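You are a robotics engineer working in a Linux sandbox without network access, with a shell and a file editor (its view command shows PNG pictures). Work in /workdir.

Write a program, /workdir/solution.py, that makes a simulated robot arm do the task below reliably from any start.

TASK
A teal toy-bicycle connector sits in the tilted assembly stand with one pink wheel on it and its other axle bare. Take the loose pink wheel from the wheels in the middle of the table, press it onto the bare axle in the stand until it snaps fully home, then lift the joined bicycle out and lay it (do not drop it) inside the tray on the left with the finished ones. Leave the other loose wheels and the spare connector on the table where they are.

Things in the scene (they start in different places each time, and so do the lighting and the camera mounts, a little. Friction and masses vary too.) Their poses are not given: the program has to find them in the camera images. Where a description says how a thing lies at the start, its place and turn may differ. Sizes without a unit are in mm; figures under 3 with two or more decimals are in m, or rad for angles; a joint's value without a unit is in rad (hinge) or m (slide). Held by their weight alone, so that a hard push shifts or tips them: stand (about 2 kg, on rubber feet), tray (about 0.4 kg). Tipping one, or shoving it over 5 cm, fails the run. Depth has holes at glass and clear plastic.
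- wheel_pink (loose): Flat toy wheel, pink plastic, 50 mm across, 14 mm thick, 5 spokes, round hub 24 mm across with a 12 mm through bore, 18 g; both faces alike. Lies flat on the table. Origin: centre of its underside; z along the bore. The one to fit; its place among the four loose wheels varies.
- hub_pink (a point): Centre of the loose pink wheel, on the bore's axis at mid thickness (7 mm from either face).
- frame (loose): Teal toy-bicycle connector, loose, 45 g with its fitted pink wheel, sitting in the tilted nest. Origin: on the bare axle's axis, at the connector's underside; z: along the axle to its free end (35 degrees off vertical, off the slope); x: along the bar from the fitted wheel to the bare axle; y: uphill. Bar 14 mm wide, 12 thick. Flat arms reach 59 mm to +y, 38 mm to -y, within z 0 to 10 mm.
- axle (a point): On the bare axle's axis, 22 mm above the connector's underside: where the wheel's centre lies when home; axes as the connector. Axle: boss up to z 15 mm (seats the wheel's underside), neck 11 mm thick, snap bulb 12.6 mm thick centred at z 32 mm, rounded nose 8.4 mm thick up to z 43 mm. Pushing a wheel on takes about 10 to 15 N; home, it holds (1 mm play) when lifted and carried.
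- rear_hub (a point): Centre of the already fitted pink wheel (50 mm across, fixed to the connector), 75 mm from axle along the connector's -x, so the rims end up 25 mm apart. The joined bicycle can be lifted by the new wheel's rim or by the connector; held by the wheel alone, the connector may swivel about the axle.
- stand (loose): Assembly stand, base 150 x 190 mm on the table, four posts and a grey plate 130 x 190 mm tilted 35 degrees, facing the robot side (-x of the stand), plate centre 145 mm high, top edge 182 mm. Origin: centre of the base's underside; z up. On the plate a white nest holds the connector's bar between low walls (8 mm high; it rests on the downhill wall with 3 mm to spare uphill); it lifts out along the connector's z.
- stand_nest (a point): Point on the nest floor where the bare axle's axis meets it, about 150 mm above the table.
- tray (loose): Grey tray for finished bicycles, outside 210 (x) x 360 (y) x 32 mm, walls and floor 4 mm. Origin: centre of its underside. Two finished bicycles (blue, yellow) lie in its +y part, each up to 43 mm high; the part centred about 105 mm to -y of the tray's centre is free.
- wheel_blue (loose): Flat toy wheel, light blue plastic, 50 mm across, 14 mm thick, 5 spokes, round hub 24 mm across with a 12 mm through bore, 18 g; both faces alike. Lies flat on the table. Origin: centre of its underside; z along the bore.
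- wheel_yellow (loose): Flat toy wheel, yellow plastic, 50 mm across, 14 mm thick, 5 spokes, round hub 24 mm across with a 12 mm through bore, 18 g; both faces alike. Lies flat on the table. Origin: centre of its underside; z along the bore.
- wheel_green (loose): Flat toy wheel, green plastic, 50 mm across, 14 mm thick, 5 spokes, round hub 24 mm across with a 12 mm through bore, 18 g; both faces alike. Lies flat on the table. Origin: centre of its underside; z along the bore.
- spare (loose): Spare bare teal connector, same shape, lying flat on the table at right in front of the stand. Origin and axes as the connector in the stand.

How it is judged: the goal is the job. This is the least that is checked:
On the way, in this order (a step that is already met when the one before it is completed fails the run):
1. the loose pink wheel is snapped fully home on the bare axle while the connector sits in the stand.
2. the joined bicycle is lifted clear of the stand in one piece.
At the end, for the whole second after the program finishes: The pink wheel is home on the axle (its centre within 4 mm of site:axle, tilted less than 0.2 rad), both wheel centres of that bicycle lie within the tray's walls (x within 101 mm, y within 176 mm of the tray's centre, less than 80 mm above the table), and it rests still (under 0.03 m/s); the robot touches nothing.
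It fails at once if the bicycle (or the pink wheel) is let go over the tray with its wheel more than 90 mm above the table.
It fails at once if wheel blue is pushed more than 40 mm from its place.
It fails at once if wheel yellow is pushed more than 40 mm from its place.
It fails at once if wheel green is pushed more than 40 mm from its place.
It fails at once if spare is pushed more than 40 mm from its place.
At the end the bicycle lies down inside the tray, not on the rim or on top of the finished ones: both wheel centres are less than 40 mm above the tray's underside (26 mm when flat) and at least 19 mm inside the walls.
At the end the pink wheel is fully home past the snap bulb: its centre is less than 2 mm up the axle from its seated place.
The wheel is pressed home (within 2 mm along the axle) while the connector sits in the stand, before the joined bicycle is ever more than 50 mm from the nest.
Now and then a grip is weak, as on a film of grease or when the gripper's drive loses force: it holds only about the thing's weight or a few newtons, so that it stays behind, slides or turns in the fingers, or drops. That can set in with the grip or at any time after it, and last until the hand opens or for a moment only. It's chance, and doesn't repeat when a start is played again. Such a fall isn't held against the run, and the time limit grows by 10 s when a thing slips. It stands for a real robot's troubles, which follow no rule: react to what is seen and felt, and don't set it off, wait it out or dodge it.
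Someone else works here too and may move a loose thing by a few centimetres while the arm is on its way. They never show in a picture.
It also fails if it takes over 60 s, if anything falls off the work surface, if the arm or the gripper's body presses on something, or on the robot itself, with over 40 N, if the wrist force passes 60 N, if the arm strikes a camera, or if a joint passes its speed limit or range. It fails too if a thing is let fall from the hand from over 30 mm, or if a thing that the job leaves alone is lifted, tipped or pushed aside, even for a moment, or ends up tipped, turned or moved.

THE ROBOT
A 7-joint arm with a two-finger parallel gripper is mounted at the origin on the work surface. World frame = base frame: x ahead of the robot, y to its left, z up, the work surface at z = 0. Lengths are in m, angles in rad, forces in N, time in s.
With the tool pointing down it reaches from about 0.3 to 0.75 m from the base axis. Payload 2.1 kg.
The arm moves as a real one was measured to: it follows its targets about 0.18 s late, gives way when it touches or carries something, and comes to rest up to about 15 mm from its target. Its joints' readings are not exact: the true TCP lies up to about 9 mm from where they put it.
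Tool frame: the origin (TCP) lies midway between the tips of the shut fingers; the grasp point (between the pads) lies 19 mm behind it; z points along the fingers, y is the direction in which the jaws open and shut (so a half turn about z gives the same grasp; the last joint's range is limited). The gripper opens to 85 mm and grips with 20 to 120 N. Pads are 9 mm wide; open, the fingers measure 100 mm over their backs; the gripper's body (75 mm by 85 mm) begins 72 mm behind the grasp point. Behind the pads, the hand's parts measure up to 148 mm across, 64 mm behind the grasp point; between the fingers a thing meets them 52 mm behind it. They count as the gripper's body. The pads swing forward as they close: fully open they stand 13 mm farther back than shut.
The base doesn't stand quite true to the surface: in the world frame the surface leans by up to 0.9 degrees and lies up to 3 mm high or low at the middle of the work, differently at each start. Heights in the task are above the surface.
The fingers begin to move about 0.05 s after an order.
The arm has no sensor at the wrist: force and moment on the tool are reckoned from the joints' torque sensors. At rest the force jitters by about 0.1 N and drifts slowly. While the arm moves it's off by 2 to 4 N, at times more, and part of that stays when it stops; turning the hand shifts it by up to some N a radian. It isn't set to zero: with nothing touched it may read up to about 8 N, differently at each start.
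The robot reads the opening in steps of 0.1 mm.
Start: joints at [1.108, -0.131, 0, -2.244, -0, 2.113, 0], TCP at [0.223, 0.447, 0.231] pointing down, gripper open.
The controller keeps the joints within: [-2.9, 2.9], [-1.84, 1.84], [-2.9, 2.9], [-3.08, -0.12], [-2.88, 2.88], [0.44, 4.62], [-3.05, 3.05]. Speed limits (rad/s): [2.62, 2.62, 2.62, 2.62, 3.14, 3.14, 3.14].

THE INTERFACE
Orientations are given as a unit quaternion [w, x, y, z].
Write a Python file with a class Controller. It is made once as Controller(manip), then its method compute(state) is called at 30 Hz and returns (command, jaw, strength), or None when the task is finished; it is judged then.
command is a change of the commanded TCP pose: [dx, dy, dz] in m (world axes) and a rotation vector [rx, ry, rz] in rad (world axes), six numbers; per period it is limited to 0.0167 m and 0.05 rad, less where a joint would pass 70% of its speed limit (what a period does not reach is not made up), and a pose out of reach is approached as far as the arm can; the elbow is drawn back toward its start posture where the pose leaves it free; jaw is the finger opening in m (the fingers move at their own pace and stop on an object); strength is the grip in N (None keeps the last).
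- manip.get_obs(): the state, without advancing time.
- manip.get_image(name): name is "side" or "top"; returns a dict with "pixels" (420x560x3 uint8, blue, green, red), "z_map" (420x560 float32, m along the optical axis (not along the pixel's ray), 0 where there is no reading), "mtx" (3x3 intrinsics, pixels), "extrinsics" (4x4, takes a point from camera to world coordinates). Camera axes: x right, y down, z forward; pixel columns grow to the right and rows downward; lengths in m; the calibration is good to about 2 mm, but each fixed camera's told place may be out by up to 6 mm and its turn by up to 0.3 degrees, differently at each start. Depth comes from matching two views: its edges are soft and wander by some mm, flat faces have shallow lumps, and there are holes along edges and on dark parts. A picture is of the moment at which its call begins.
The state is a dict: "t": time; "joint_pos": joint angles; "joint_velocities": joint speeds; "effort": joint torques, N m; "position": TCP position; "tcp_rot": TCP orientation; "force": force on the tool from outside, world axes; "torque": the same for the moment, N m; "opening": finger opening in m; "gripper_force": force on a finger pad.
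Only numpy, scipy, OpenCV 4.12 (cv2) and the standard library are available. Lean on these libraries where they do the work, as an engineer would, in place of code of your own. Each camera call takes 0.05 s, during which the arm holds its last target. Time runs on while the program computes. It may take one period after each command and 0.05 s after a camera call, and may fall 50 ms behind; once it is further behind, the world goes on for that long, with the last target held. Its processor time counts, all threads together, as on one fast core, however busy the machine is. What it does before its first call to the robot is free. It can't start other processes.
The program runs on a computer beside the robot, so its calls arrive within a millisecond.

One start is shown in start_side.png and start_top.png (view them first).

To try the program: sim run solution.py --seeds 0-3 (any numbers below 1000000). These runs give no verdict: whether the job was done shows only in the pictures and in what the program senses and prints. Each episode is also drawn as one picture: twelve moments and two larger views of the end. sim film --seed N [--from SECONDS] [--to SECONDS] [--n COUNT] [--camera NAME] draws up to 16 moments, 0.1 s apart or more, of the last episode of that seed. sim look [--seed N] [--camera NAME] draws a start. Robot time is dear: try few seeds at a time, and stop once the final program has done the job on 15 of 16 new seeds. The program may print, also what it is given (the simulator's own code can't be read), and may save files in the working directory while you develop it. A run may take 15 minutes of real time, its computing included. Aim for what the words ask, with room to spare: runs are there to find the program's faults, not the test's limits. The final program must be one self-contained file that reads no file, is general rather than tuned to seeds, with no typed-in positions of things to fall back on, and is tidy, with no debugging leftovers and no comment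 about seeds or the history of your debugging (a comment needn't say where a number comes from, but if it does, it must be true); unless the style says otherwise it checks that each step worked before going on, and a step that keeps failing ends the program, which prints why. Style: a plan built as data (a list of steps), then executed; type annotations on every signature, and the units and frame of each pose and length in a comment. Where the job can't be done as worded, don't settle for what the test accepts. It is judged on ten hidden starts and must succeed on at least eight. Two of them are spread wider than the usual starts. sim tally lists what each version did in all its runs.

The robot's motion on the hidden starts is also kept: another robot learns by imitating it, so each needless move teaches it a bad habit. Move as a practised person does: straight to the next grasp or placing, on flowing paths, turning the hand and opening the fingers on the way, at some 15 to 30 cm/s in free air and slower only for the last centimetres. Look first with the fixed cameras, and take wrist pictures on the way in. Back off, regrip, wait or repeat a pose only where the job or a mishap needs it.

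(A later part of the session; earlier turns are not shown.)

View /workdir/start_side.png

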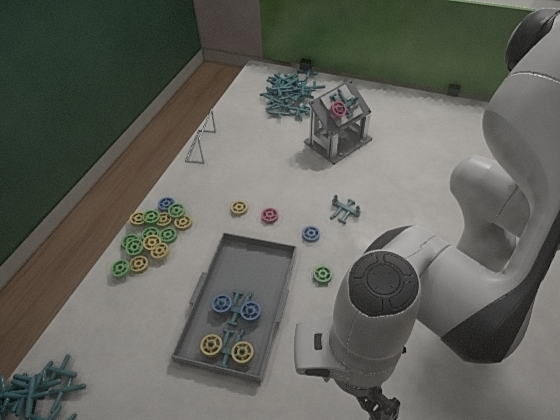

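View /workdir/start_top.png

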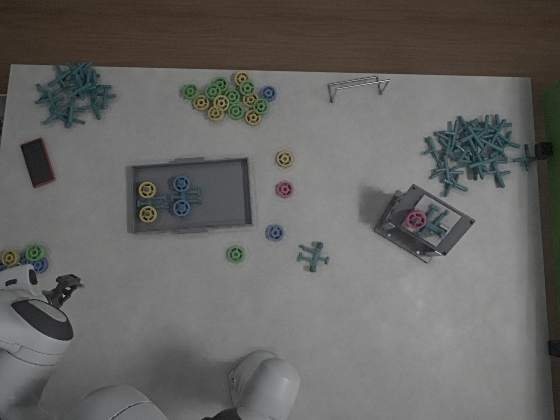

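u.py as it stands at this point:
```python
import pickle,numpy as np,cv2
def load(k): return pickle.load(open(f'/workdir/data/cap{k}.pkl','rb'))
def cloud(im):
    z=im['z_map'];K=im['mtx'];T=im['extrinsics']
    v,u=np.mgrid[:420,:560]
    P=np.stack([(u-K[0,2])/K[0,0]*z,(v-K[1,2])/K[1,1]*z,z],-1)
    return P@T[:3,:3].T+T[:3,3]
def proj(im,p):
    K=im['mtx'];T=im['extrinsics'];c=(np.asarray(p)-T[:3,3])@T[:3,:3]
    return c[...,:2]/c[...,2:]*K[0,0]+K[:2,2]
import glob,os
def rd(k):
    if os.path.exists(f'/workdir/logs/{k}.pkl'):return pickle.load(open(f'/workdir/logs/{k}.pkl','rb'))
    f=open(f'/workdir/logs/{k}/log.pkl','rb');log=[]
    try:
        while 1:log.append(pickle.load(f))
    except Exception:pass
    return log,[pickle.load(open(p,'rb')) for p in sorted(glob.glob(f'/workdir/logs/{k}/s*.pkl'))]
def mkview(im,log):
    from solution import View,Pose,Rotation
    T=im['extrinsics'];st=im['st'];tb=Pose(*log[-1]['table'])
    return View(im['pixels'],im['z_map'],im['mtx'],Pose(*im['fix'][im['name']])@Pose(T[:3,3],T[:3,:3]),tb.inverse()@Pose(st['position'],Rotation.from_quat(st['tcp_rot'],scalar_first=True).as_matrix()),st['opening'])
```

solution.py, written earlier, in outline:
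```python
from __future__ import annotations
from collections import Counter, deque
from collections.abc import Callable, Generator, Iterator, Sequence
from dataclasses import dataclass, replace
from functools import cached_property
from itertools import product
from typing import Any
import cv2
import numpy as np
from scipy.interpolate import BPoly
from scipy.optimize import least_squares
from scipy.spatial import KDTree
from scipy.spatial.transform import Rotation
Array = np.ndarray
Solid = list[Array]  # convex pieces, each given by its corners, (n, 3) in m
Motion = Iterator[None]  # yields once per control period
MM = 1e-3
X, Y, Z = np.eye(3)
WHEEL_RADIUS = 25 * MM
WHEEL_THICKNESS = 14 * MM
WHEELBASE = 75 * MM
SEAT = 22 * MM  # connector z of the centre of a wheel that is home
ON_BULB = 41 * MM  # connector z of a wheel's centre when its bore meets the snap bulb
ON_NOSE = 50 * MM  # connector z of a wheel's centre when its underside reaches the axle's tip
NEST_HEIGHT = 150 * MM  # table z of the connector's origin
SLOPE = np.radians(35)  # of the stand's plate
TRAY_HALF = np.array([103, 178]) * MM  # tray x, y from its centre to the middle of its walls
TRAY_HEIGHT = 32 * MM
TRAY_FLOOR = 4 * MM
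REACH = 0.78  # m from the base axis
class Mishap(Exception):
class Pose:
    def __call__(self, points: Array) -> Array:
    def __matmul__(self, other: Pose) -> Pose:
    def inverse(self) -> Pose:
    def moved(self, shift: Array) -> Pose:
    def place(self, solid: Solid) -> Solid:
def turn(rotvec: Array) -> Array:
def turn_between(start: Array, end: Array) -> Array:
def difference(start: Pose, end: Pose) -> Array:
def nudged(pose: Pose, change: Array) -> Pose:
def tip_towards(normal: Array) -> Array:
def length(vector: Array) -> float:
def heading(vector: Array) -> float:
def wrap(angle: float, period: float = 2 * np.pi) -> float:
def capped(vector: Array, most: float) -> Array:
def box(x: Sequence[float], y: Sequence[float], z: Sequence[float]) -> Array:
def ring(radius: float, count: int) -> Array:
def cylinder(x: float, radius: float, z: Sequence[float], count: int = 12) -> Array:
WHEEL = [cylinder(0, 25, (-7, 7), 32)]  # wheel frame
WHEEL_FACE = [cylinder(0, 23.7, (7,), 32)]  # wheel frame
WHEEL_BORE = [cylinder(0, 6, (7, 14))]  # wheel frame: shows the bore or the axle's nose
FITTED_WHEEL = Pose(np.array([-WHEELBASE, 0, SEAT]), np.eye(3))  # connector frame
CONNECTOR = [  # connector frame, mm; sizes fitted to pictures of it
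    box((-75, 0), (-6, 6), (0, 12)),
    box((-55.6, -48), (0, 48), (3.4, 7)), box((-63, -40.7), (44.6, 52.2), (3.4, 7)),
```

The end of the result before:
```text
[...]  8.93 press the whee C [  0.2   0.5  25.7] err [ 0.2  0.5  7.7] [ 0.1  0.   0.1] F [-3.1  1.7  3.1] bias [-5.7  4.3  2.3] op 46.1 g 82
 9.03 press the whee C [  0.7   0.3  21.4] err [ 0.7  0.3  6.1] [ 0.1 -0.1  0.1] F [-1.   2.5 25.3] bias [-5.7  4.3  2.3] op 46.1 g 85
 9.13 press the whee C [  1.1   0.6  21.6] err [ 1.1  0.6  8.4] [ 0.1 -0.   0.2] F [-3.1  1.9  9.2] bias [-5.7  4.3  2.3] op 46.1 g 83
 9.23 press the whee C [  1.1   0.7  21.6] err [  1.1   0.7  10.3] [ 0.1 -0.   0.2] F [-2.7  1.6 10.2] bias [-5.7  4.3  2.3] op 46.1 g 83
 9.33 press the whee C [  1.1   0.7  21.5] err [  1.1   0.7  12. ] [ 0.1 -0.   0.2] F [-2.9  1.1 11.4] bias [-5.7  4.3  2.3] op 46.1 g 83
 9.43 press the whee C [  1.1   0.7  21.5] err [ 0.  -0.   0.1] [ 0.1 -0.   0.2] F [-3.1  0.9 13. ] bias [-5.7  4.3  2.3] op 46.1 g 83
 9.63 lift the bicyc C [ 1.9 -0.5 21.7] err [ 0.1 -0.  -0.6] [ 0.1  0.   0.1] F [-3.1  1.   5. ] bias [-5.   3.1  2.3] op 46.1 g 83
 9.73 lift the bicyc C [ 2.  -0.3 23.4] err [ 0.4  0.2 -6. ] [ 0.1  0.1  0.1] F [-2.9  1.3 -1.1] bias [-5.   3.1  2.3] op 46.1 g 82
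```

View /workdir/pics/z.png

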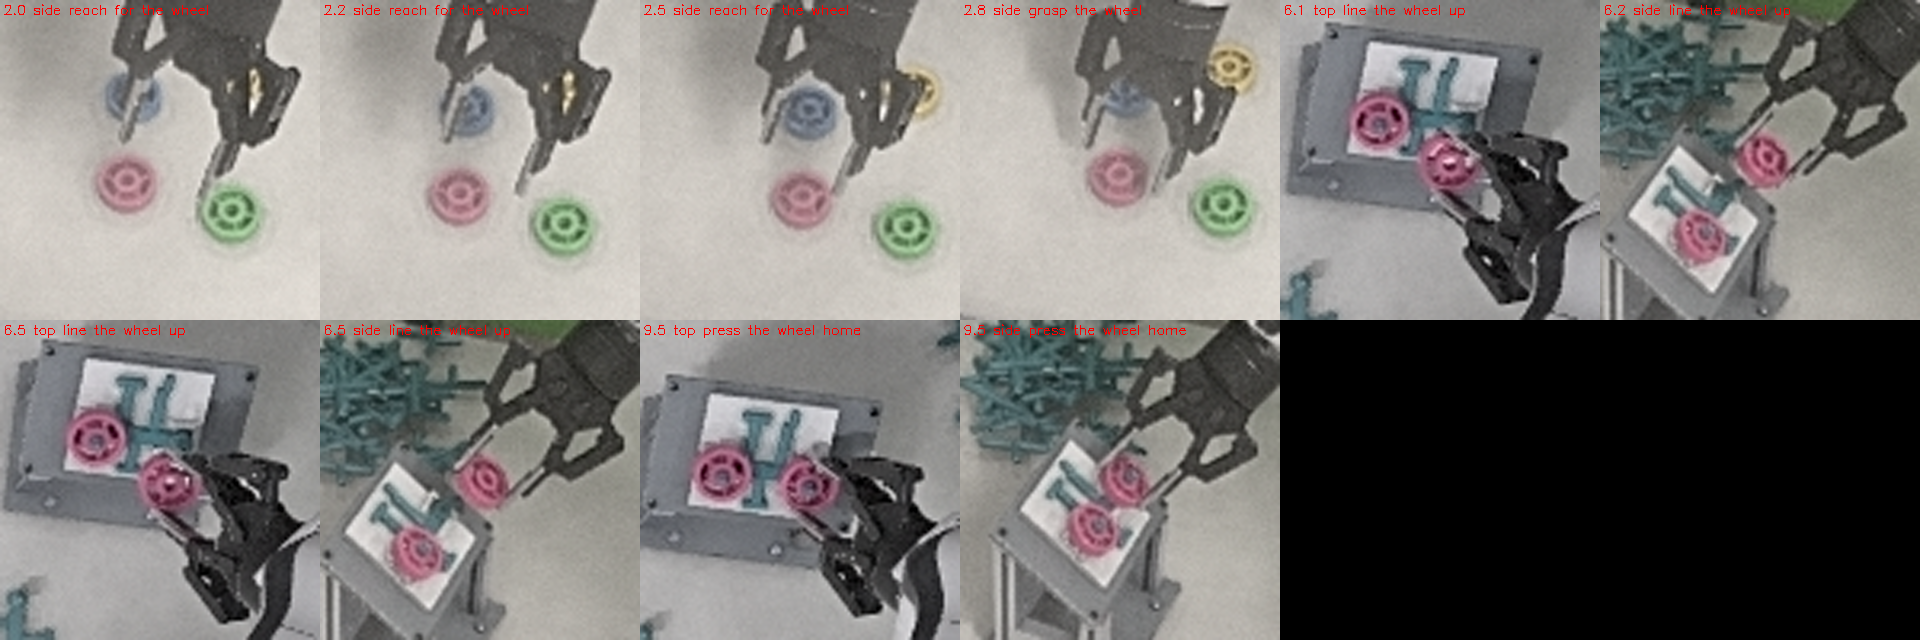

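```bash
cd /workdir && export OPENBLAS_NUM_THREADS=1 && cat > t15.py <<'E'
import sys
from u import *
from solution import *
np.set_printoptions(precision=2,suppress=True,linewidth=220,sign=' ')
log,_=rd(sys.argv[1]);a,b=map(float,sys.argv[2:4])
for l in log[::2]:
    if a<l['t']<b:print(f"{l['t']:.2f}",l['joint_pos'],l['joint_velocities'],(difference(Pose(*l['ideal']),Pose(*l['tool']))[:3]*1e3).round(),(l['trim'][:3]*1e3).round())
E
python3 t15.py 10 1.6 3.0; echo; python3 t15.py 10 5.3 7.4; python3 - <<'E'
from u import *
from solution import *
np.set_printoptions(precision=2,suppress=True,linewidth=220,sign=' ')
for k in range(4,15):
    log,_=rd(k);q=np.array([l['joint_pos'] for l in log]);print(k,q.min(0),q.max(0))
    print('   ',{s:round(max(length(difference(Pose(*l['ideal']),Pose(*l['tool']))[:3]) for l in log if l['step']==s)*1e3) for s in dict.fromkeys(l['step'] for l in log)}.values())
E
```

```text
1.67 [ 0.89 -0.45 -0.54 -2.7   0.07  2.53 -0.87] [ 0.01  0.02 -0.84 -0.16  0.47  0.42 -1.3 ] [-2. -4.  1.] [-5. -4. -0.]
1.73 [ 0.9  -0.44 -0.6  -2.7   0.11  2.56 -0.96] [ 0.15  0.09 -0.93 -0.07  0.6   0.37 -1.38] [-3. -4.  2.] [-5. -3. -1.]
1.80 [ 0.91 -0.43 -0.66 -2.71  0.15  2.58 -1.05] [ 0.31  0.19 -1.02  0.    0.72  0.34 -1.43] [-5. -3.  3.] [-4. -3. -1.]
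1.87 [ 0.94 -0.42 -0.73 -2.7   0.21  2.6  -1.15] [ 0.45  0.28 -1.08  0.05  0.83  0.29 -1.47] [-7. -2.  3.] [-4. -3. -1.]
1.93 [ 0.97 -0.4  -0.81 -2.7   0.27  2.62 -1.25] [ 0.6   0.4  -1.17  0.15  0.98  0.21 -1.54] [-9. -0.  3.] [-3. -3. -1.]
2.05 [ 1.06 -0.34 -0.95 -2.67  0.4   2.64 -1.44] [ 0.83  0.62 -1.25  0.29  1.3   0.03 -1.63] [-12.   3.   3.] [-1. -3. -2.]
2.12 [ 1.11 -0.29 -1.03 -2.65  0.48  2.64 -1.54] [ 0.8   0.64 -1.08  0.28  1.15  0.01 -1.36] [-13.   2.   2.] [ 1. -3. -2.]
2.18 [ 1.17 -0.25 -1.1  -2.63  0.57  2.63 -1.63] [ 0.97  0.78 -1.15  0.29  1.56 -0.19 -1.49] [-14.   3.   4.] [ 2. -3. -3.]
2.25 [ 1.23 -0.19 -1.17 -2.61  0.69  2.61 -1.73] [ 0.73  1.03 -0.87  0.3   1.85 -0.55 -1.61] [-19.   6.   6.] [ 4. -4. -3.]
2.37 [ 1.26 -0.05 -1.21 -2.57  0.9   2.53 -1.91] [-0.01  1.24 -0.04  0.38  1.44 -0.55 -1.21] [-21.   9.  14.] [ 8. -6. -6.]
2.43 [ 1.25  0.03 -1.2  -2.55  0.99  2.5  -1.99] [-0.37  1.23  0.38  0.43  1.35 -0.51 -1.07] [-16.   8.  20.] [10. -7. -8.]
2.50 [ 1.21  0.12 -1.16 -2.52  1.08  2.46 -2.06] [-0.7   1.21  0.73  0.44  1.3  -0.5  -0.99] [-9.  9. 24.] [ 12.  -8. -11.]
2.62 [ 1.12  0.24 -1.08 -2.48  1.2   2.42 -2.15] [-0.66  0.96  0.72  0.25  0.73 -0.27 -0.58] [-3.  9. 21.] [ 12. -10. -16.]
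2.68 [ 1.09  0.3  -1.03 -2.46  1.24  2.4  -2.18] [-0.53  0.74  0.57  0.16  0.48 -0.18 -0.4 ] [-4.  6. 12.] [ 13. -11. -18.]
2.75 [ 1.05  0.34 -0.99 -2.45  1.27  2.39 -2.21] [-0.6   0.53  0.59  0.13  0.52 -0.14 -0.46] [-5.  4.  5.] [ 14. -12. -19.]
2.82 [ 1.01  0.37 -0.96 -2.44  1.3   2.39 -2.24] [-0.59  0.33  0.52  0.09  0.37 -0.07 -0.41] [-5.  2.  0.] [ 15. -12. -20.]
2.93 [ 0.95  0.39 -0.91 -2.44  1.33  2.38 -2.27] [-0.43  0.06  0.34  0.05  0.1   0.   -0.19] [-5. -3. -3.] [ 16. -12. -19.]

5.33 [ 0.2  -0.35 -0.81 -2.54  0.65  2.37 -2.6 ] [-0.01  0.11 -0.63  0.34  0.25 -0.38 -1.02] [-7.  6.  2.] [ 11. -12. -16.]
5.40 [ 0.2  -0.34 -0.85 -2.52  0.66  2.35 -2.67] [-0.    0.24 -0.63  0.42  0.33 -0.47 -1.01] [-7.  7.  3.] [ 11. -13. -16.]
5.47 [ 0.2  -0.32 -0.89 -2.49  0.69  2.31 -2.74] [-0.    0.4  -0.62  0.49  0.39 -0.55 -0.97] [-7.  8.  4.] [ 12. -14. -16.]
5.53 [ 0.2  -0.29 -0.93 -2.45  0.72  2.27 -2.8 ] [ 0.01  0.54 -0.61  0.54  0.45 -0.61 -0.9 ] [-8.  7.  4.] [ 13. -15. -17.]
5.60 [ 0.2  -0.25 -0.98 -2.42  0.75  2.23 -2.86] [ 0.08  0.67 -0.63  0.58  0.51 -0.66 -0.82] [-9.  6.  5.] [ 14. -15. -17.]
5.67 [ 0.21 -0.2  -1.02 -2.38  0.78  2.18 -2.91] [ 0.12  0.79 -0.62  0.6   0.57 -0.69 -0.73] [-10.   6.   5.] [ 15. -16. -18.]
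5.73 [ 0.21 -0.14 -1.04 -2.34  0.82  2.14 -2.95] [-0.32  0.82 -0.04  0.56  0.5  -0.56 -0.58] [-10.   5.   5.] [ 16. -16. -18.]
5.80 [ 0.17 -0.09 -1.02 -2.3   0.85  2.11 -2.98] [-0.82  0.69  0.65  0.49  0.3  -0.37 -0.33] [-8.  5.  7.] [ 17. -17. -19.]
5.87 [ 0.1  -0.05 -0.96 -2.27  0.86  2.09 -3.  ] [-1.19  0.51  1.16  0.4   0.16 -0.22 -0.13] [-6.  7. 10.] [ 18. -18. -21.]
5.93 [ 0.01 -0.02 -0.87 -2.25  0.87  2.08 -3.  ] [-1.41  0.36  1.46  0.28  0.07 -0.11 -0.03] [-3. 12. 12.] [ 19. -19. -22.]
6.00 [-0.09 -0.   -0.77 -2.24  0.87  2.08 -3.  ] [-1.56  0.25  1.62  0.18  0.03 -0.04  0.  ] [-2. 17. 14.] [ 19. -22. -24.]
6.07 [-0.19  0.01 -0.66 -2.23  0.87  2.07 -3.  ] [-1.67  0.18  1.71  0.1  -0.   -0.    0.  ] [-2. 21. 14.] [ 19. -25. -27.]
6.23 [-0.46  0.03 -0.39 -2.22  0.87  2.07 -3.  ] [-1.15  0.07  1.11  0.02 -0.    0.   -0.02] [-3. 27. 15.] [ 20. -34. -32.]
6.30 [-0.52  0.03 -0.32 -2.22  0.87  2.07 -3.01] [-1.05  0.04  0.98  0.01  0.    0.   -0.03] [-5. 26. 15.] [ 21. -39. -35.]
6.37 [-0.61  0.03 -0.25 -2.22  0.87  2.07 -3.01] [-1.36  0.04  1.3   0.01  0.    0.   -0.03] [-7. 25. 17.] [ 23. -45. -38.]
6.43 [-0.7   0.04 -0.15 -2.22  0.87  2.07 -3.01] [-1.54  0.06  1.51  0.02  0.    0.   -0.02] [-9. 24. 18.] [ 24. -50. -42.]
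6.50 [-0.81  0.04 -0.05 -2.21  0.87  2.08 -3.01] [-1.64  0.09  1.65  0.03  0.    0.08 -0.01] [-10.  23.  19.] [ 26. -55. -46.]
6.67 [-1.04  0.07  0.19 -2.21  0.87  2.1  -3.01] [-0.87  0.15  0.88  0.05 -0.    0.09 -0.03] [-9. 19. 16.] [ 30. -62. -52.]
6.73 [-1.11  0.08  0.26 -2.2   0.87  2.11 -3.02] [-1.11  0.18  1.14  0.06  0.    0.14 -0.02] [-9. 18. 15.] [ 32. -66. -56.]
6.80 [-1.18  0.09  0.33 -2.2   0.87  2.12 -3.02] [-0.87  0.23  0.9   0.09 -0.09  0.16 -0.01] [-8. 16. 14.] [ 33. -70. -59.]
6.87 [-1.22  0.11  0.38 -2.19  0.86  2.12 -3.02] [-0.52  0.24  0.53  0.12 -0.18  0.1  -0.  ] [-8. 14. 12.] [ 35. -73. -62.]
6.93 [-1.25  0.12  0.41 -2.18  0.85  2.13 -3.02] [-0.43  0.23  0.44  0.12 -0.06  0.08 -0.  ] [-8. 12.  9.] [ 37. -76. -64.]
7.00 [-1.28  0.14  0.44 -2.18  0.85  2.14 -3.02] [-0.38  0.21  0.39  0.11 -0.01  0.1  -0.02] [-6.  9.  8.] [ 39. -79. -66.]
7.07 [-1.3   0.15  0.46 -2.17  0.85  2.14 -3.02] [-0.24  0.17  0.25  0.09 -0.06  0.07 -0.  ] [-5.  7.  6.] [ 40. -81. -68.]
7.13 [-1.31  0.16  0.47 -2.16  0.85  2.15 -3.02] [-0.14  0.13  0.14  0.07 -0.05  0.04 -0.  ] [-4.  6.  5.] [ 41. -82. -69.]
7.20 [-1.32  0.17  0.48 -2.16  0.84  2.15 -3.02] [-0.15  0.1   0.17  0.05 -0.    0.05 -0.  ] [-3.  5.  4.] [ 42. -83. -70.]
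7.27 [-1.33  0.17  0.49 -2.16  0.84  2.15 -3.02] [-0.16  0.08  0.18  0.04 -0.02  0.06 -0.  ] [-2.  4.  4.] [ 43. -84. -71.]
7.33 [-1.34  0.18  0.5  -2.15  0.84  2.16 -3.02] [-0.1   0.06  0.11  0.03 -0.04  0.03  0.  ] [-2.  3.  3.] [ 43. -85. -72.]
4 [ 0.04 -0.55 -1.76 -2.71 -0.02  2.11 -3.01] [ 1.11  0.46  0.14 -2.24  1.4   2.91  0.  ]
    dict_values([0, 22, 7, 12, 6, 10, 11, 8, 6, 9, 8])
5 [-0.43 -0.4  -0.85 -2.69 -0.01  2.11 -3.01] [ 1.11  0.63  0.15 -1.86  2.18  3.05  0.  ]
    dict_values([0, 9, 7, 14, 7, 12, 35, 16, 7, 10, 8])
6 [ 0.48 -0.81 -2.23 -2.78 -0.35  2.11 -2.12] [ 1.82  0.32  0.   -2.22  1.35  2.9   0.  ]
    dict_values([0, 27, 18, 12, 7, 8, 5, 5, 13, 9, 7, 8])
7 [ 0.45 -0.8  -2.26 -2.77 -0.11  2.11 -2.28] [ 1.86  0.47  0.   -2.11  1.1   2.89  0.  ]
    dict_values([0, 38, 29, 13, 5, 5, 7, 8, 14, 6, 5])
8 [ 0.13 -0.83 -1.99 -2.86 -0.09  2.11 -2.83] [ 1.73  0.21 -0.   -2.24  1.55  2.92  0.  ]
    dict_values([0, 14, 6, 19, 4, 3, 13, 6, 8, 9, 6, 9])
9 [ 0.06 -0.64 -2.1  -2.97 -0.11  2.11 -1.86] [ 1.97  0.47  0.07 -2.15  1.09  3.39  0.  ]
    dict_values([0, 15, 15, 24, 7, 3, 8, 5, 4, 15, 6, 6, 7])
10 [-1.43 -0.45 -1.21 -2.71 -0.02  2.07 -3.02] [ 1.26  0.68  0.79 -1.94  1.36  2.73  0.  ]
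    dict_values([0, 27, 18, 24, 31, 13, 14, 10, 6, 6, 8])
11 [ 0.   -0.75 -2.09 -2.87 -0.13  2.11 -2.83] [ 1.57  0.22  0.   -2.24  0.86  2.95  0.  ]
    dict_values([0, 11, 9, 16, 4, 2, 11, 12, 11, 8, 5, 8])
12 [-0.78 -0.39 -0.59 -2.77 -0.01  2.08 -2.9 ] [ 1.11  0.67  0.42 -1.8   1.49  2.84  0.  ]
    dict_values([0, 13, 7, 12, 10, 8, 5, 10, 15, 9, 7, 10])
13 [ 0.01 -0.79 -2.18 -2.76 -0.07  2.11 -2.3 ] [ 1.83  0.56  0.22 -1.92  1.28  3.19  0.  ]
    dict_values([0, 23, 23, 13, 5, 3, 16, 13, 7, 8, 10, 8, 6])
14 [ 0.01 -0.73 -2.16 -2.84 -0.05  2.02 -2.43] [ 1.79  0.25  0.2  -2.24  1.45  2.82  0.  ]
    dict_values([0, 21, 16, 15, 4, 3, 13, 16, 5, 2, 8, 12, 7])
```

```bash
cd /workdir && export OPENBLAS_NUM_THREADS=1 && cat armsim.py | head -70; python3 - <<'E'
from u import *
from solution import *
np.set_printoptions(precision=2,suppress=True,linewidth=220,sign=' ')
for k in range(4,15):
    log,shots=rd(k);l=[l for l in log if 'press' in l['step']][5];C=Pose(*l['conn']);w=Pose(*l['tool'])@GRIP.inverse()
    vs=[mkview(im,log) for im in shots[2:4]]
    print(k,C.origin[:2],round(np.degrees(heading(C.axes[:,0]))),'spin',round(np.degrees(heading(C.axes.T@w.axes[:,0])))%360,l['joint_pos'],[[round(np.degrees(openness(spun(C,np.radians(a)),v))) for v in vs] for a in (120,140,160,180,200)])
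E
```

```text
import numpy as np,cv2
from kin import frames
from idn2 import mass
from scipy.spatial.transform import Rotation as R
Q0=np.array([1.108,-0.131,0,-2.244,0,2.113,0]);X_=np.load('arm.npy');W=np.array([0,0,.8,0,.15,0,0])
KQ=np.array([40,30,50,25,35,25,10]);DQ=np.array([4,6,5,5,3,2,1]);VL=np.array([2.62]*4+[3.14]*3)
def fkj(q,d=.2984):
    F=frames(q);p=F[-1,:3,3]+F[-1,:3,2]*d;z=F[:,:3,2];r=p-F[:,:3,3]
    return p,F[-1,:3,:3],np.vstack([(z[:,[1,2,0]]*r[:,[2,0,1]]-z[:,[2,0,1]]*r[:,[1,2,0]]).T,z.T])
class Sim:
    def __init__(s,rng):
        s.rng=rng;s.q=Q0.copy();s.v=np.zeros(7);s.qc=Q0.copy();s.u=Q0.copy();s.t=0;s.hist=[(-1,Q0),(0,Q0)];s.f=X_[10:17]*rng.uniform(.7,1.3,7);s.g=X_[31:38]*rng.uniform(0,1.5,7)*.5;s.lim=0
    def get_obs(s):
        p,Rm,J=fkj(s.q);return dict(t=s.t,joint_pos=s.q.copy(),joint_velocities=s.v+s.rng.normal(0,.0006,7),position=p,tcp_rot=R.from_matrix(Rm).as_quat(scalar_first=True),force=np.zeros(3),opening=.047,gripper_force=80)
    def run(s,T):
        _,kx,kr,dx,dr,v0,sq,sd,ms,tf=X_[:10];J=fkj(s.q,.107)[2];K=np.diag(KQ*sq)+J.T*([kx]*3+[kr]*3)@J;D=np.diag(DQ*sd+X_[24:31])+J.T*([dx]*3+[dr]*3)@J;M=ms*mass(s.q)+np.diag(X_[17:24])
        n=round(T*120);h=T/n;ts=np.array([a for a,b in s.hist[-8:]]);qs=np.array([b for a,b in s.hist[-8:]])
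        for _ in range(n):
            s.u=s.u+(1-np.exp(-h/tf))*(np.array([np.interp(s.t-X_[0],ts,c) for c in qs.T])-s.u);rhs=M@s.v+h*(K@(s.u-s.q)-s.g);w=s.v
            for _ in range(3):w=np.linalg.solve(M+h*D+h*np.diag(s.f/np.sqrt(w**2+v0**2)),rhs)
            s.v=w;s.q=s.q+h*w;s.t+=h
    def step(s,c):
        p,Rm,J=fkj(s.qc);p=p+c[:3];Rm=cv2.Rodrigues(c[3:])[0]@Rm;q=s.qc
        for it in range(2):
            a,b,J=fkj(q);e=np.r_[p-a,R.from_matrix(Rm@b.T).as_rotvec()];Ji=J.T@np.linalg.inv(J@J.T+1e-6*np.eye(6))
            q=q+Ji@e+((np.eye(7)-Ji@J)@(W*(Q0-q))/30 if it==0 else 0)
        d=q-s.qc;k=min(1,1/max((abs(d)*30/(.7*VL)).max(),1e-9));s.lim+=k<1
        s.hist+=[(s.t+1e-6,s.qc),(s.t+1/30,s.qc+d*k)];s.qc=s.qc+d*k;s.run(1/30)
4 [ 0.5  -0.28] -106 spin 180 [ 0.64 -0.06 -1.42 -2.4   1.03  2.34 -3.01] [[51, 60], [50, 65], [47, 68], [43, 68], [37, 67]]
5 [ 0.57 -0.27] -127 spin 150 [-0.23 -0.   -0.23 -2.41  2.11  2.82 -3.  ] [[44, 42], [41, 47], [38, 51], [33, 54], [28, 54]]
6 [ 0.55 -0.34] -118 spin 180 [ 0.99 -0.7  -1.68 -2.39 -0.09  2.86 -2.03] [[47, 50], [46, 56], [44, 60], [40, 61], [35, 61]]
7 [ 0.53 -0.38] -113 spin 180 [ 0.96 -0.76 -1.74 -2.23 -0.07  2.64 -2.21] [[50, 55], [49, 61], [47, 65], [43, 66], [38, 66]]
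8 [ 0.53 -0.22] -104 spin 180 [ 0.8  -0.7  -1.48 -2.57  0.09  2.78 -2.3 ] [[49, 58], [47, 63], [44, 65], [39, 66], [33, 64]]
9 [ 0.46 -0.44] -148 spin 170 [ 0.77 -0.53 -1.66 -2.62 -0.02  3.35 -1.61] [[43, 32], [41, 38], [38, 43], [34, 47], [30, 50]]
10 [ 0.52 -0.31] -95 spin 180 [-1.38  0.2   0.54 -2.15  0.83  2.17 -3.02] [[55, 68], [54, 73], [51, 75], [47, 75], [41, 72]]
11 [ 0.5  -0.31] -120 spin 180 [ 0.69 -0.64 -1.47 -2.58  0.06  2.9  -2.14] [[48, 50], [47, 56], [44, 60], [39, 61], [34, 61]]
12 [ 0.64 -0.3 ] -105 spin 180 [-0.69  0.26  0.05 -2.04  1.06  2.35 -2.89] [[46, 56], [46, 61], [43, 65], [40, 66], [35, 65]]
13 [ 0.63 -0.21] -108 spin 160 [ 1.27 -0.74 -1.71 -2.45  0.16  3.16 -1.95] [[45, 52], [43, 57], [40, 60], [36, 62], [31, 61]]
14 [ 0.51 -0.32] -111 spin 180 [ 0.85 -0.68 -1.62 -2.41  0.09  2.72 -2.31] [[51, 56], [50, 61], [47, 64], [43, 66], [37, 65]]
```

```bash
cd /workdir && export OPENBLAS_NUM_THREADS=1 && cat > ikfit.py <<'E'
from u import *
from armsim import fkj,Q0
from scipy.optimize import least_squares
np.set_printoptions(precision=3,suppress=True,linewidth=220,sign=' ')
# null-space speed against the posture error
A=[];b=[];K=[]
for k in range(4,15):
    log,_=rd(k);q=np.array([l['joint_pos'] for l in log]);t=np.array([l['t'] for l in log])
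    for i in range(0,len(q)-6,3):
        if q[i:i+6,6].min()<-2.93 or t[i]<.6:continue
        m=q[i+3];J=fkj(m)[2];n=np.linalg.svd(J)[2][-1];n*=np.sign(n[2]);v=(q[i+6]-q[i])/(t[i+6]-t[i])
        A.append(np.r_[n*(Q0-m),n*v]);b.append(n@v);K.append(k)
A=np.array(A);b=np.array(b);w=np.linalg.lstsq(A[:,:7],b,rcond=None)[0];print(w,b.std(),(A[:,:7]@w-b).std())
s=A[:,:7].sum(1);print('uniform',s@b/(s@s),(s*(s@b/(s@s))-b).std())
E
python3 ikfit.py
```

```text
[ 0.001  0.492  0.493  3.207  0.368  0.224  0.001] 0.14571183613513694 0.0885433385862123
uniform 0.011857343901329278 0.14424028308699255
```

```bash
cd /workdir && export OPENBLAS_NUM_THREADS=1 && cat > ikfit2.py <<'E'
from u import *
from armsim import fkj,Q0
from scipy.optimize import least_squares
from scipy.spatial.transform import Rotation as R
np.set_printoptions(precision=3,suppress=True,linewidth=220,sign=' ')
D=[]
for k in range(4,15):
    log,_=rd(k);log=[l for l in log if l['t']<12][::3];q=np.array([l['joint_pos'] for l in log]);t=np.array([l['t'] for l in log])
    n=np.argmax(q[:,6]<-2.97) if (q[:,6]<-2.97).any() else len(q)
    D.append((t[:n],q[:n],[fkj(x)[:2] for x in q[:n]]))
def rep(x,t,P):
    W=x[:7];iw=np.exp(np.r_[x[7:13],0]);q=Q0.copy();out=[q]
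    for i in range(1,len(t)):
        for it in range(2):
            a,b,J=fkj(q);e=np.r_[P[i][0]-a,cv2.Rodrigues(P[i][1]@b.T)[0].ravel()];Ji=(J*iw).T@np.linalg.inv((J*iw)@J.T+1e-6*np.eye(6))
            q=q+Ji@e+((np.eye(7)-Ji@J)@(W*(Q0-q))*(t[i]-t[i-1]) if it==0 else 0)
        out.append(q)
    return np.array(out)
def res(x):return np.concatenate([(rep(x,t,P)-q)[::2].ravel() for t,q,P in D]+[.05*x])
x0=np.r_[0,0,.8,0,.15,0,0,np.zeros(6)];print(res(x0).std())
r=least_squares(res,x0,diff_step=None,max_nfev=12,loss='soft_l1',f_scale=.1);print(r.x,res(r.x).std());np.save('ik.npy',r.x)
for t,q,P in D:print(np.abs(rep(r.x,t,P)-q).max(0))
E
time python3 ikfit2.py
```

```text
0.22933653193330708
[-0.025  0.467  0.383  0.229  0.256 -3.592  0.025  0.509 -0.085  0.153  1.196  0.934  1.625] 0.02532627621685793
[ 0.179  0.089  0.191  0.01   0.083  0.074  0.046]
[ 0.081  0.008  0.08   0.003  0.018  0.012  0.013]
[ 0.026  0.048  0.026  0.005  0.081  0.014  0.058]
[ 0.049  0.075  0.043  0.007  0.15   0.019  0.107]
[ 0.055  0.062  0.057  0.009  0.18   0.035  0.128]
[ 0.028  0.052  0.031  0.008  0.113  0.021  0.088]
[ 0.093  0.047  0.097  0.005  0.043  0.04   0.026]
[ 0.057  0.046  0.057  0.002  0.087  0.006  0.063]
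[ 0.079  0.008  0.084  0.002  0.021  0.013  0.011]
[ 0.151  0.031  0.154  0.006  0.074  0.044  0.053]
[ 0.05   0.032  0.05   0.003  0.084  0.009  0.061]

real	0m58.964s
user	0m58.051s
sys	0m0.469s
```

```bash
cd /workdir && export OPENBLAS_NUM_THREADS=1 && cat > kin2.py <<'E'
import sys
from solution import *
import solution as S
from armsim import fkj,Q0,VL
X_=np.load('ik.npy');LO=np.array([-2.9,-1.84,-2.9,-3.08,-2.88,.44,-3.05])+.05;HI=np.array([2.9,1.84,2.9,-.12,2.88,4.62,3.05])-.05
np.set_printoptions(precision=2,suppress=True,linewidth=220,sign=' ')
def ik(P,dt):
    W=X_[:7];iw=np.exp(np.r_[X_[7:13],0]);q=Q0.copy();out=[q]
    for p in P:
        for it in range(2):
            a,b,J=fkj(q);e=np.r_[p.origin-a,cv2.Rodrigues(p.axes@b.T)[0].ravel()];Ji=(J*iw).T@np.linalg.inv((J*iw)@J.T+1e-6*np.eye(6))
            q=q+Ji@e+((np.eye(7)-Ji@J)@(W*(Q0-q))*dt if it==0 else 0)
        out.append(q)
    return np.array(out)
def scenes(n,wide=1.25):
    g=np.random.default_rng(1);U=lambda a,b:(a+b)/2+wide*(b-a)/2*g.uniform(-1,1)
    return [(np.array([U(.42,.64),U(-.12,.09),.007]),nest_pose(U(.46,.64),U(-.43,-.22),np.radians(U(-145,-95))),Pose(np.array([U(.36,.55),U(.28,.44),0]),turn(U(-.2,.2)*Z))) for _ in range(n)]
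def path(sc,yaw,spin,flip=False,lay=75):
    w,C,T=sc;r=Robot(None);p,Rm,_=fkj(Q0);r.goal=Pose(p,Rm);r.dt=1/15;r.check_force=lambda l:None;P=[];marks=[]
    G=GRIP@Pose(np.zeros(3),turn(np.pi*Z*flip))
    def go(*a,**k):
        for _ in r.sweep(*a,**k):P.append(r.goal)
    W=Pose(w,turn((heading(w)+np.radians(yaw))*Z));ab=(W@G).moved(.025*Z)
    if flip:r.TURN_RATE=2.1
    go([raised(ab.origin+.02*Z,.23)],ab,.28,.05,(0,.85));go([],W@G,.03);r.TURN_RATE=1.1;marks.append(len(P))
    sp=spin(C) if callable(spin) else np.radians(spin)
    ov=lambda h:spun(C@Pose(h*Z,np.eye(3)),sp)@G;n=C.axes[:,2]
    go([raised(r.goal.origin+.04*Z,.22),ov(LINE_UP).origin+.07*n],ov(LINE_UP),.28,.035,(.08,.9));marks.append(len(P));go([],ov(SEAT),.025);marks.append(len(P))
    s=r.goal.origin;ab=Pose(T(FREE_SPOT)+.06*Z,turn(np.radians(lay)*Z))@G
    go([s+.09*n,raised(s+.13*n,.25),raised(ab.origin,.25)],ab,.28,0,(.05,.62))
    return ik(P,r.dt),marks
def report(name,*a,n=30,**k):
    Q=[path(sc,*a,**k) for sc in scenes(n)]
    mar=np.array([np.minimum(q-LO,HI-q).min(0) for q,_ in Q]);sp=np.array([(abs(np.diff(q,axis=0))*15/VL).max() for q,_ in Q])
    print(name,'bad',(mar<.03).sum(0),'q7 margin',np.percentile(mar[:,6],[0,10,30]),'q4',mar[:,3].min().round(2),'speed',np.percentile(sp,[50,80,100]),'travel',np.mean([abs(np.diff(q,axis=0)).sum() for q,_ in Q]).round(1),'T',np.mean([len(q)/15 for q,_ in Q]).round(1),flush=True)
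    return Q
if __name__=='__main__':
    for yaw,spin in [(75,180),(75,160),(75,140),(75,120),(55,180),(55,160),(55,140),(35,160),(35,140),(95,180),(95,160)]:report((yaw,spin),yaw,spin)
E
time python3 kin2.py
```

```text
(75, 180) bad [ 0  0  0  2  0  0  4] q7 margin [-0.12  0.01  0.09] q4 -0.0 speed [ 0.73  0.92  1.67] travel 22.4 T 11.3
(75, 160) bad [ 0  0  0  2  1  0  4] q7 margin [-0.85 -0.02  0.13] q4 -0.07 speed [ 0.75  0.95  3.52] travel 23.3 T 11.5
(75, 140) bad [ 0  2  0  5  4  3  8] q7 margin [-1.06 -0.43  0.08] q4 -0.06 speed [ 0.89  1.64  5.33] travel 25.4 T 11.9
(75, 120) bad [  5   5   0   7   5   6  12] q7 margin [-1.38 -0.84 -0.23] q4 -0.06 speed [ 0.96  1.79  5.32] travel 27.4 T 12.6
(55, 180) bad [ 0  0  0  5  0  0  4] q7 margin [-0.12  0.01  0.17] q4 -0.01 speed [ 0.8   1.15  2.78] travel 23.1 T 11.3
(55, 160) bad [ 0  0  0  6  0  0  3] q7 margin [-0.14  0.05  0.17] q4 -0.1 speed [ 0.87  1.17  2.78] travel 23.9 T 11.4
(55, 140) bad [ 2  3  1  9  4  3  8] q7 margin [-4.44 -0.49  0.09] q4 -0.12 speed [  1.04   1.83  22.48] travel 26.1 T 11.7
(35, 160) bad [ 0  0  0  8  0  0  3] q7 margin [-0.13  0.04  0.19] q4 -0.11 speed [ 1.14  1.61  2.74] travel 25.3 T 11.4
(35, 140) bad [  1   1   0  11   2   1   5] q7 margin [-0.72 -0.18  0.23] q4 -0.12 speed [ 1.2   1.94  3.46] travel 25.6 T 11.6
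(95, 180) bad [ 0  0  0  2  0  0  5] q7 margin [-0.12 -0.    0.09] q4 0.01 speed [ 0.64  0.86  2.61] travel 21.9 T 11.3
(95, 160) bad [ 0  0  0  2  1  0  5] q7 margin [-0.77 -0.04  0.11] q4 -0.04 speed [ 0.7   1.01  2.61] travel 23.1 T 11.6

real	0m22.389s
user	0m21.810s
sys	0m0.189s
```

```bash
cd /workdir && export OPENBLAS_NUM_THREADS=1 && cat > k3.py <<'E'
from kin2 import *
for yaw,spin in [(75,190),(75,200),(75,215),(95,200),(115,190)]:report((yaw,spin),yaw,spin)
report('flip',75,180,True)
Q=report('base',75,180,n=40)
for sc,(q,m) in zip(scenes(40),Q):
    s=abs(np.diff(q,axis=0))*15/VL;seg=lambda a,b:s[a:b].max().round(2)
    print(sc[0][:2],sc[1].origin[:2],round(np.degrees(heading(sc[1].axes[:,0]))),q[m[2]],'q7min',q[:,6].min().round(2),'q4min',q[:,3].min().round(2),np.searchsorted(m,q[:,3].argmin()),'speed',seg(0,m[0]),seg(m[0],m[1]),seg(m[2],None))
E
python3 k3.py
```

```text
(75, 190) bad [ 0  0  0  0  0  0  7] q7 margin [-0.18 -0.04  0.07] q4 0.05 speed [ 0.73  0.92  2.21] travel 22.0 T 11.3
(75, 200) bad [ 0  0  0  0  0  0  8] q7 margin [-0.27 -0.12  0.05] q4 0.07 speed [ 0.73  0.92  4.1 ] travel 21.8 T 11.3
(75, 215) bad [ 0  0  0  0  0  0  9] q7 margin [-0.41 -0.24  0.03] q4 0.06 speed [ 0.71  0.92  1.67] travel 21.5 T 11.3
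(95, 200) bad [ 0  0  0  0  0  0  9] q7 margin [-0.27 -0.11  0.05] q4 0.07 speed [ 0.61  0.95  3.63] travel 21.3 T 11.3
(115, 190) bad [ 0  0  0  0  0  0  8] q7 margin [-0.18 -0.04  0.06] q4 0.07 speed [ 0.67  0.97  2.45] travel 21.6 T 11.4
flip bad [ 0  0  0  1  0  0  2] q7 margin [-1.7   1.2   1.44] q4 -0.02 speed [ 0.38  0.67  1.27] travel 18.9 T 11.5
base bad [ 0  0  0  2  0  0  7] q7 margin [-0.14 -0.02  0.08] q4 -0.0 speed [ 0.75  0.96  1.79] travel 22.5 T 11.3
[ 0.53  0.1 ] [ 0.47 -0.21] -132 [ 0.69 -0.55 -1.22 -2.89  0.35  3.35 -2.02] q7min -2.31 q4min -3.02 1 speed 0.56 0.44 0.79
[ 0.54 -0.14] [ 0.61 -0.31] -131 [ 1.42 -0.58 -1.97 -2.33  0.01  3.16 -1.8 ] q7min -2.0 q4min -2.73 0 speed 1.64 0.59 0.61
[ 0.43 -0.04] [ 0.48 -0.39] -104 [ 0.98 -0.77 -1.82 -2.17  0.03  2.5  -2.47] q7min -2.47 q4min -2.87 0 speed 0.55 0.73 0.42
[ 0.66  0.04] [ 0.56 -0.38] -141 [-0.54  0.2  -0.07 -2.21  1.51  2.82 -2.82] q7min -2.82 q4min -2.48 3 speed 0.46 0.36 0.41
[ 0.56  0.06] [ 0.58 -0.22] -149 [-0.22  0.11 -0.25 -2.62 -0.42  3.51 -0.7 ] q7min -2.27 q4min -2.76 1 speed 0.52 0.64 1.02
[ 0.57  0.08] [ 0.57 -0.39] -99 [-0.76  0.44 -0.1  -1.82  0.97  2.1  -3.01] q7min -3.02 q4min -2.53 0 speed 0.52 0.27 0.32
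[ 0.43  0.07] [ 0.59 -0.25] -139 [ 1.51 -0.38 -1.91 -2.53  0.22  3.38 -1.67] q7min -2.02 q4min -2.84 1 speed 0.79 0.9 1.18
[ 0.63  0.08] [ 0.63 -0.33] -134 [-0.53  0.3   0.05 -2.09  1.39  2.83 -2.72] q7min -2.72 q4min -2.78 3 speed 0.49 0.34 0.32
[ 0.62 -0.07] [ 0.49 -0.29] -101 [-0.64  0.08 -0.18 -2.32  1.07  2.24 -3.12] q7min -3.12 q4min -2.58 0 speed 0.47 0.36 0.41
[ 0.64 -0.04] [ 0.57 -0.45] -109 [-0.89  0.48  0.01 -1.77  0.97  2.21 -2.9 ] q7min -2.91 q4min -2.53 0 speed 0.45 0.29 0.3
[ 0.57 -0.08] [ 0.61 -0.4 ] -99 [-0.77  0.53 -0.05 -1.68  0.95  2.11 -2.94] q7min -2.96 q4min -2.8 3 speed 0.74 0.33 0.34
[ 0.5  -0.06] [ 0.59 -0.41] -126 [ 1.34 -0.74 -2.   -2.11 -0.07  2.92 -1.97] q7min -2.05 q4min -2.96 3 speed 0.96 0.56 0.52
[ 0.42  0.02] [ 0.52 -0.27] -110 [ 0.97 -0.63 -1.63 -2.49  0.24  2.86 -2.38] q7min -2.38 q4min -2.83 0 speed 0.56 0.85 0.58
[ 0.62 -0.06] [ 0.56 -0.4 ] -89 [-0.85  0.54 -0.06 -1.63  0.86  1.92 -3.07] q7min -3.09 q4min -2.8 3 speed 0.48 0.35 0.35
[ 0.46  0.05] [ 0.59 -0.42] -128 [ 1.36 -0.74 -2.02 -2.09 -0.06  2.92 -1.96] q7min -2.03 q4min -2.72 0 speed 1.67 0.66 0.4
[ 0.55  0.07] [ 0.6  -0.36] -123 [-0.54  0.29 -0.12 -2.08  1.28  2.56 -2.84] q7min -2.84 q4min -2.71 3 speed 0.53 0.28 0.31
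[ 0.47 -0.06] [ 0.51 -0.3 ] -91 [ 1.06 -0.78 -1.8  -2.18  0.01  2.4  -2.55] q7min -2.55 q4min -2.81 0 speed 0.72 0.64 0.41
[ 0.56  0.09] [ 0.59 -0.32] -146 [ 0.02  0.23 -0.45 -2.2   1.74  2.93 -2.79] q7min -2.79 q4min -2.63 3 speed 0.54 0.8 0.89
[ 0.53  0.06] [ 0.5  -0.25] -118 [ 0.62 -0.14 -1.21 -2.52  1.26  2.69 -2.97] q7min -2.97 q4min -2.82 3 speed 0.55 0.38 0.57
[ 0.47  0.08] [ 0.47 -0.26] -140 [ 0.7  -0.49 -1.33 -2.85  0.2   3.38 -1.84] q7min -2.45 q4min -3.03 1 speed 0.88 0.48 0.79
[ 0.5   0.11] [ 0.58 -0.27] -119 [-0.1   0.15 -0.47 -2.28  1.39  2.55 -2.94] q7min -2.94 q4min -2.67 1 speed 0.58 0.31 0.44
[ 0.45  0.11] [ 0.61 -0.36] -111 [-0.45  0.38 -0.29 -1.94  1.19  2.3  -2.92] q7min -2.92 q4min -2.69 0 speed 0.8 0.39 0.32
[ 0.4  -0.02] [ 0.66 -0.38] -104 [ 1.51 -0.98 -1.99 -1.74 -0.2   2.51 -2.17] q7min -2.27 q4min -2.91 0 speed 0.46 0.65 0.65
[ 0.4  -0.07] [ 0.66 -0.39] -98 [ 1.54 -1.08 -1.97 -1.59 -0.27  2.34 -2.23] q7min -2.31 q4min -2.94 0 speed 0.46 0.59 0.56
[ 0.49  0.05] [ 0.44 -0.34] -128 [ 0.63 -0.55 -1.44 -2.62  0.54  2.98 -2.5 ] q7min -2.5 q4min -2.89 1 speed 0.88 0.4 0.65
[ 0.55 -0.04] [ 0.62 -0.3 ] -97 [-0.56  0.37 -0.13 -1.94  1.06  2.21 -2.98] q7min -2.98 q4min -2.67 0 speed 0.91 0.35 0.37
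[ 0.61 -0.08] [ 0.45 -0.2 ] -117 [ 0.21 -0.34 -0.76 -2.74  1.22  2.8  -2.95] q7min -2.95 q4min -2.9 3 speed 0.5 0.44 0.51
[ 0.4 -0.1] [ 0.59 -0.31] -141 [ 1.5  -0.43 -1.98 -2.44  0.25  3.33 -1.75] q7min -1.98 q4min -2.95 0 speed 0.48 0.78 0.98
[ 0.43  0.04] [ 0.5  -0.42] -148 [ 1.13 -0.49 -1.88 -2.46  0.17  3.27 -1.83] q7min -2.09 q4min -2.84 1 speed 0.66 0.83 0.84
[ 0.52  0.11] [ 0.65 -0.25] -109 [-0.38  0.3  -0.13 -2.06  1.24  2.49 -2.87] q7min -2.87 q4min -2.58 0 speed 0.57 0.29 0.37
[ 0.42 -0.05] [ 0.46 -0.3 ] -135 [ 0.67 -0.57 -1.43 -2.77  0.15  3.24 -1.99] q7min -2.07 q4min -2.99 1 speed 0.53 0.92 0.68
[ 0.6   0.02] [ 0.57 -0.45] -124 [-0.78  0.38 -0.02 -1.94  1.15  2.47 -2.82] q7min -2.82 q4min -2.54 0 speed 0.49 0.25 0.29
[ 0.4  -0.12] [ 0.49 -0.35] -122 [ 0.85 -0.63 -1.65 -2.49  0.2   2.93 -2.3 ] q7min -2.3 q4min -2.97 0 speed 0.48 0.76 0.57
[ 0.62 -0.13] [ 0.46 -0.2 ] -104 [-0.36 -0.16 -0.32 -2.62  1.15  2.43 -3.09] q7min -3.09 q4min -2.76 3 speed 0.52 0.4 0.47
[ 0.49  0.08] [ 0.53 -0.43] -93 [-0.77  0.54 -0.23 -1.66  0.94  1.89 -3.1 ] q7min -3.14 q4min -2.65 0 speed 0.65 0.3 0.34
[ 0.52 -0.12] [ 0.58 -0.29] -149 [ 1.66 -0.32 -2.07 -2.5   0.34  3.43 -1.61] q7min -1.74 q4min -2.76 0 speed 1.11 0.93 1.79
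[ 0.58  0.04] [ 0.47 -0.45] -147 [-0.31  0.17 -0.5  -2.28  1.54  2.71 -2.88] q7min -2.88 q4min -2.67 1 speed 0.51 0.36 0.44
[ 0.49  0.05] [ 0.45 -0.41] -134 [ 0.82 -0.55 -1.67 -2.47  0.44  2.99 -2.39] q7min -2.44 q4min -2.81 1 speed 0.99 0.35 0.66
[ 0.51  0.  ] [ 0.65 -0.34] -99 [-0.59  0.5  -0.11 -1.73  1.03  2.19 -2.91] q7min -2.92 q4min -2.82 3 speed 1.57 0.31 0.32
[ 0.56 -0.08] [ 0.53 -0.21] -111 [-0.13 -0.03 -0.4  -2.49  1.32  2.55 -3.02] q7min -3.02 q4min -2.67 0 speed 0.88 0.42 0.54
```

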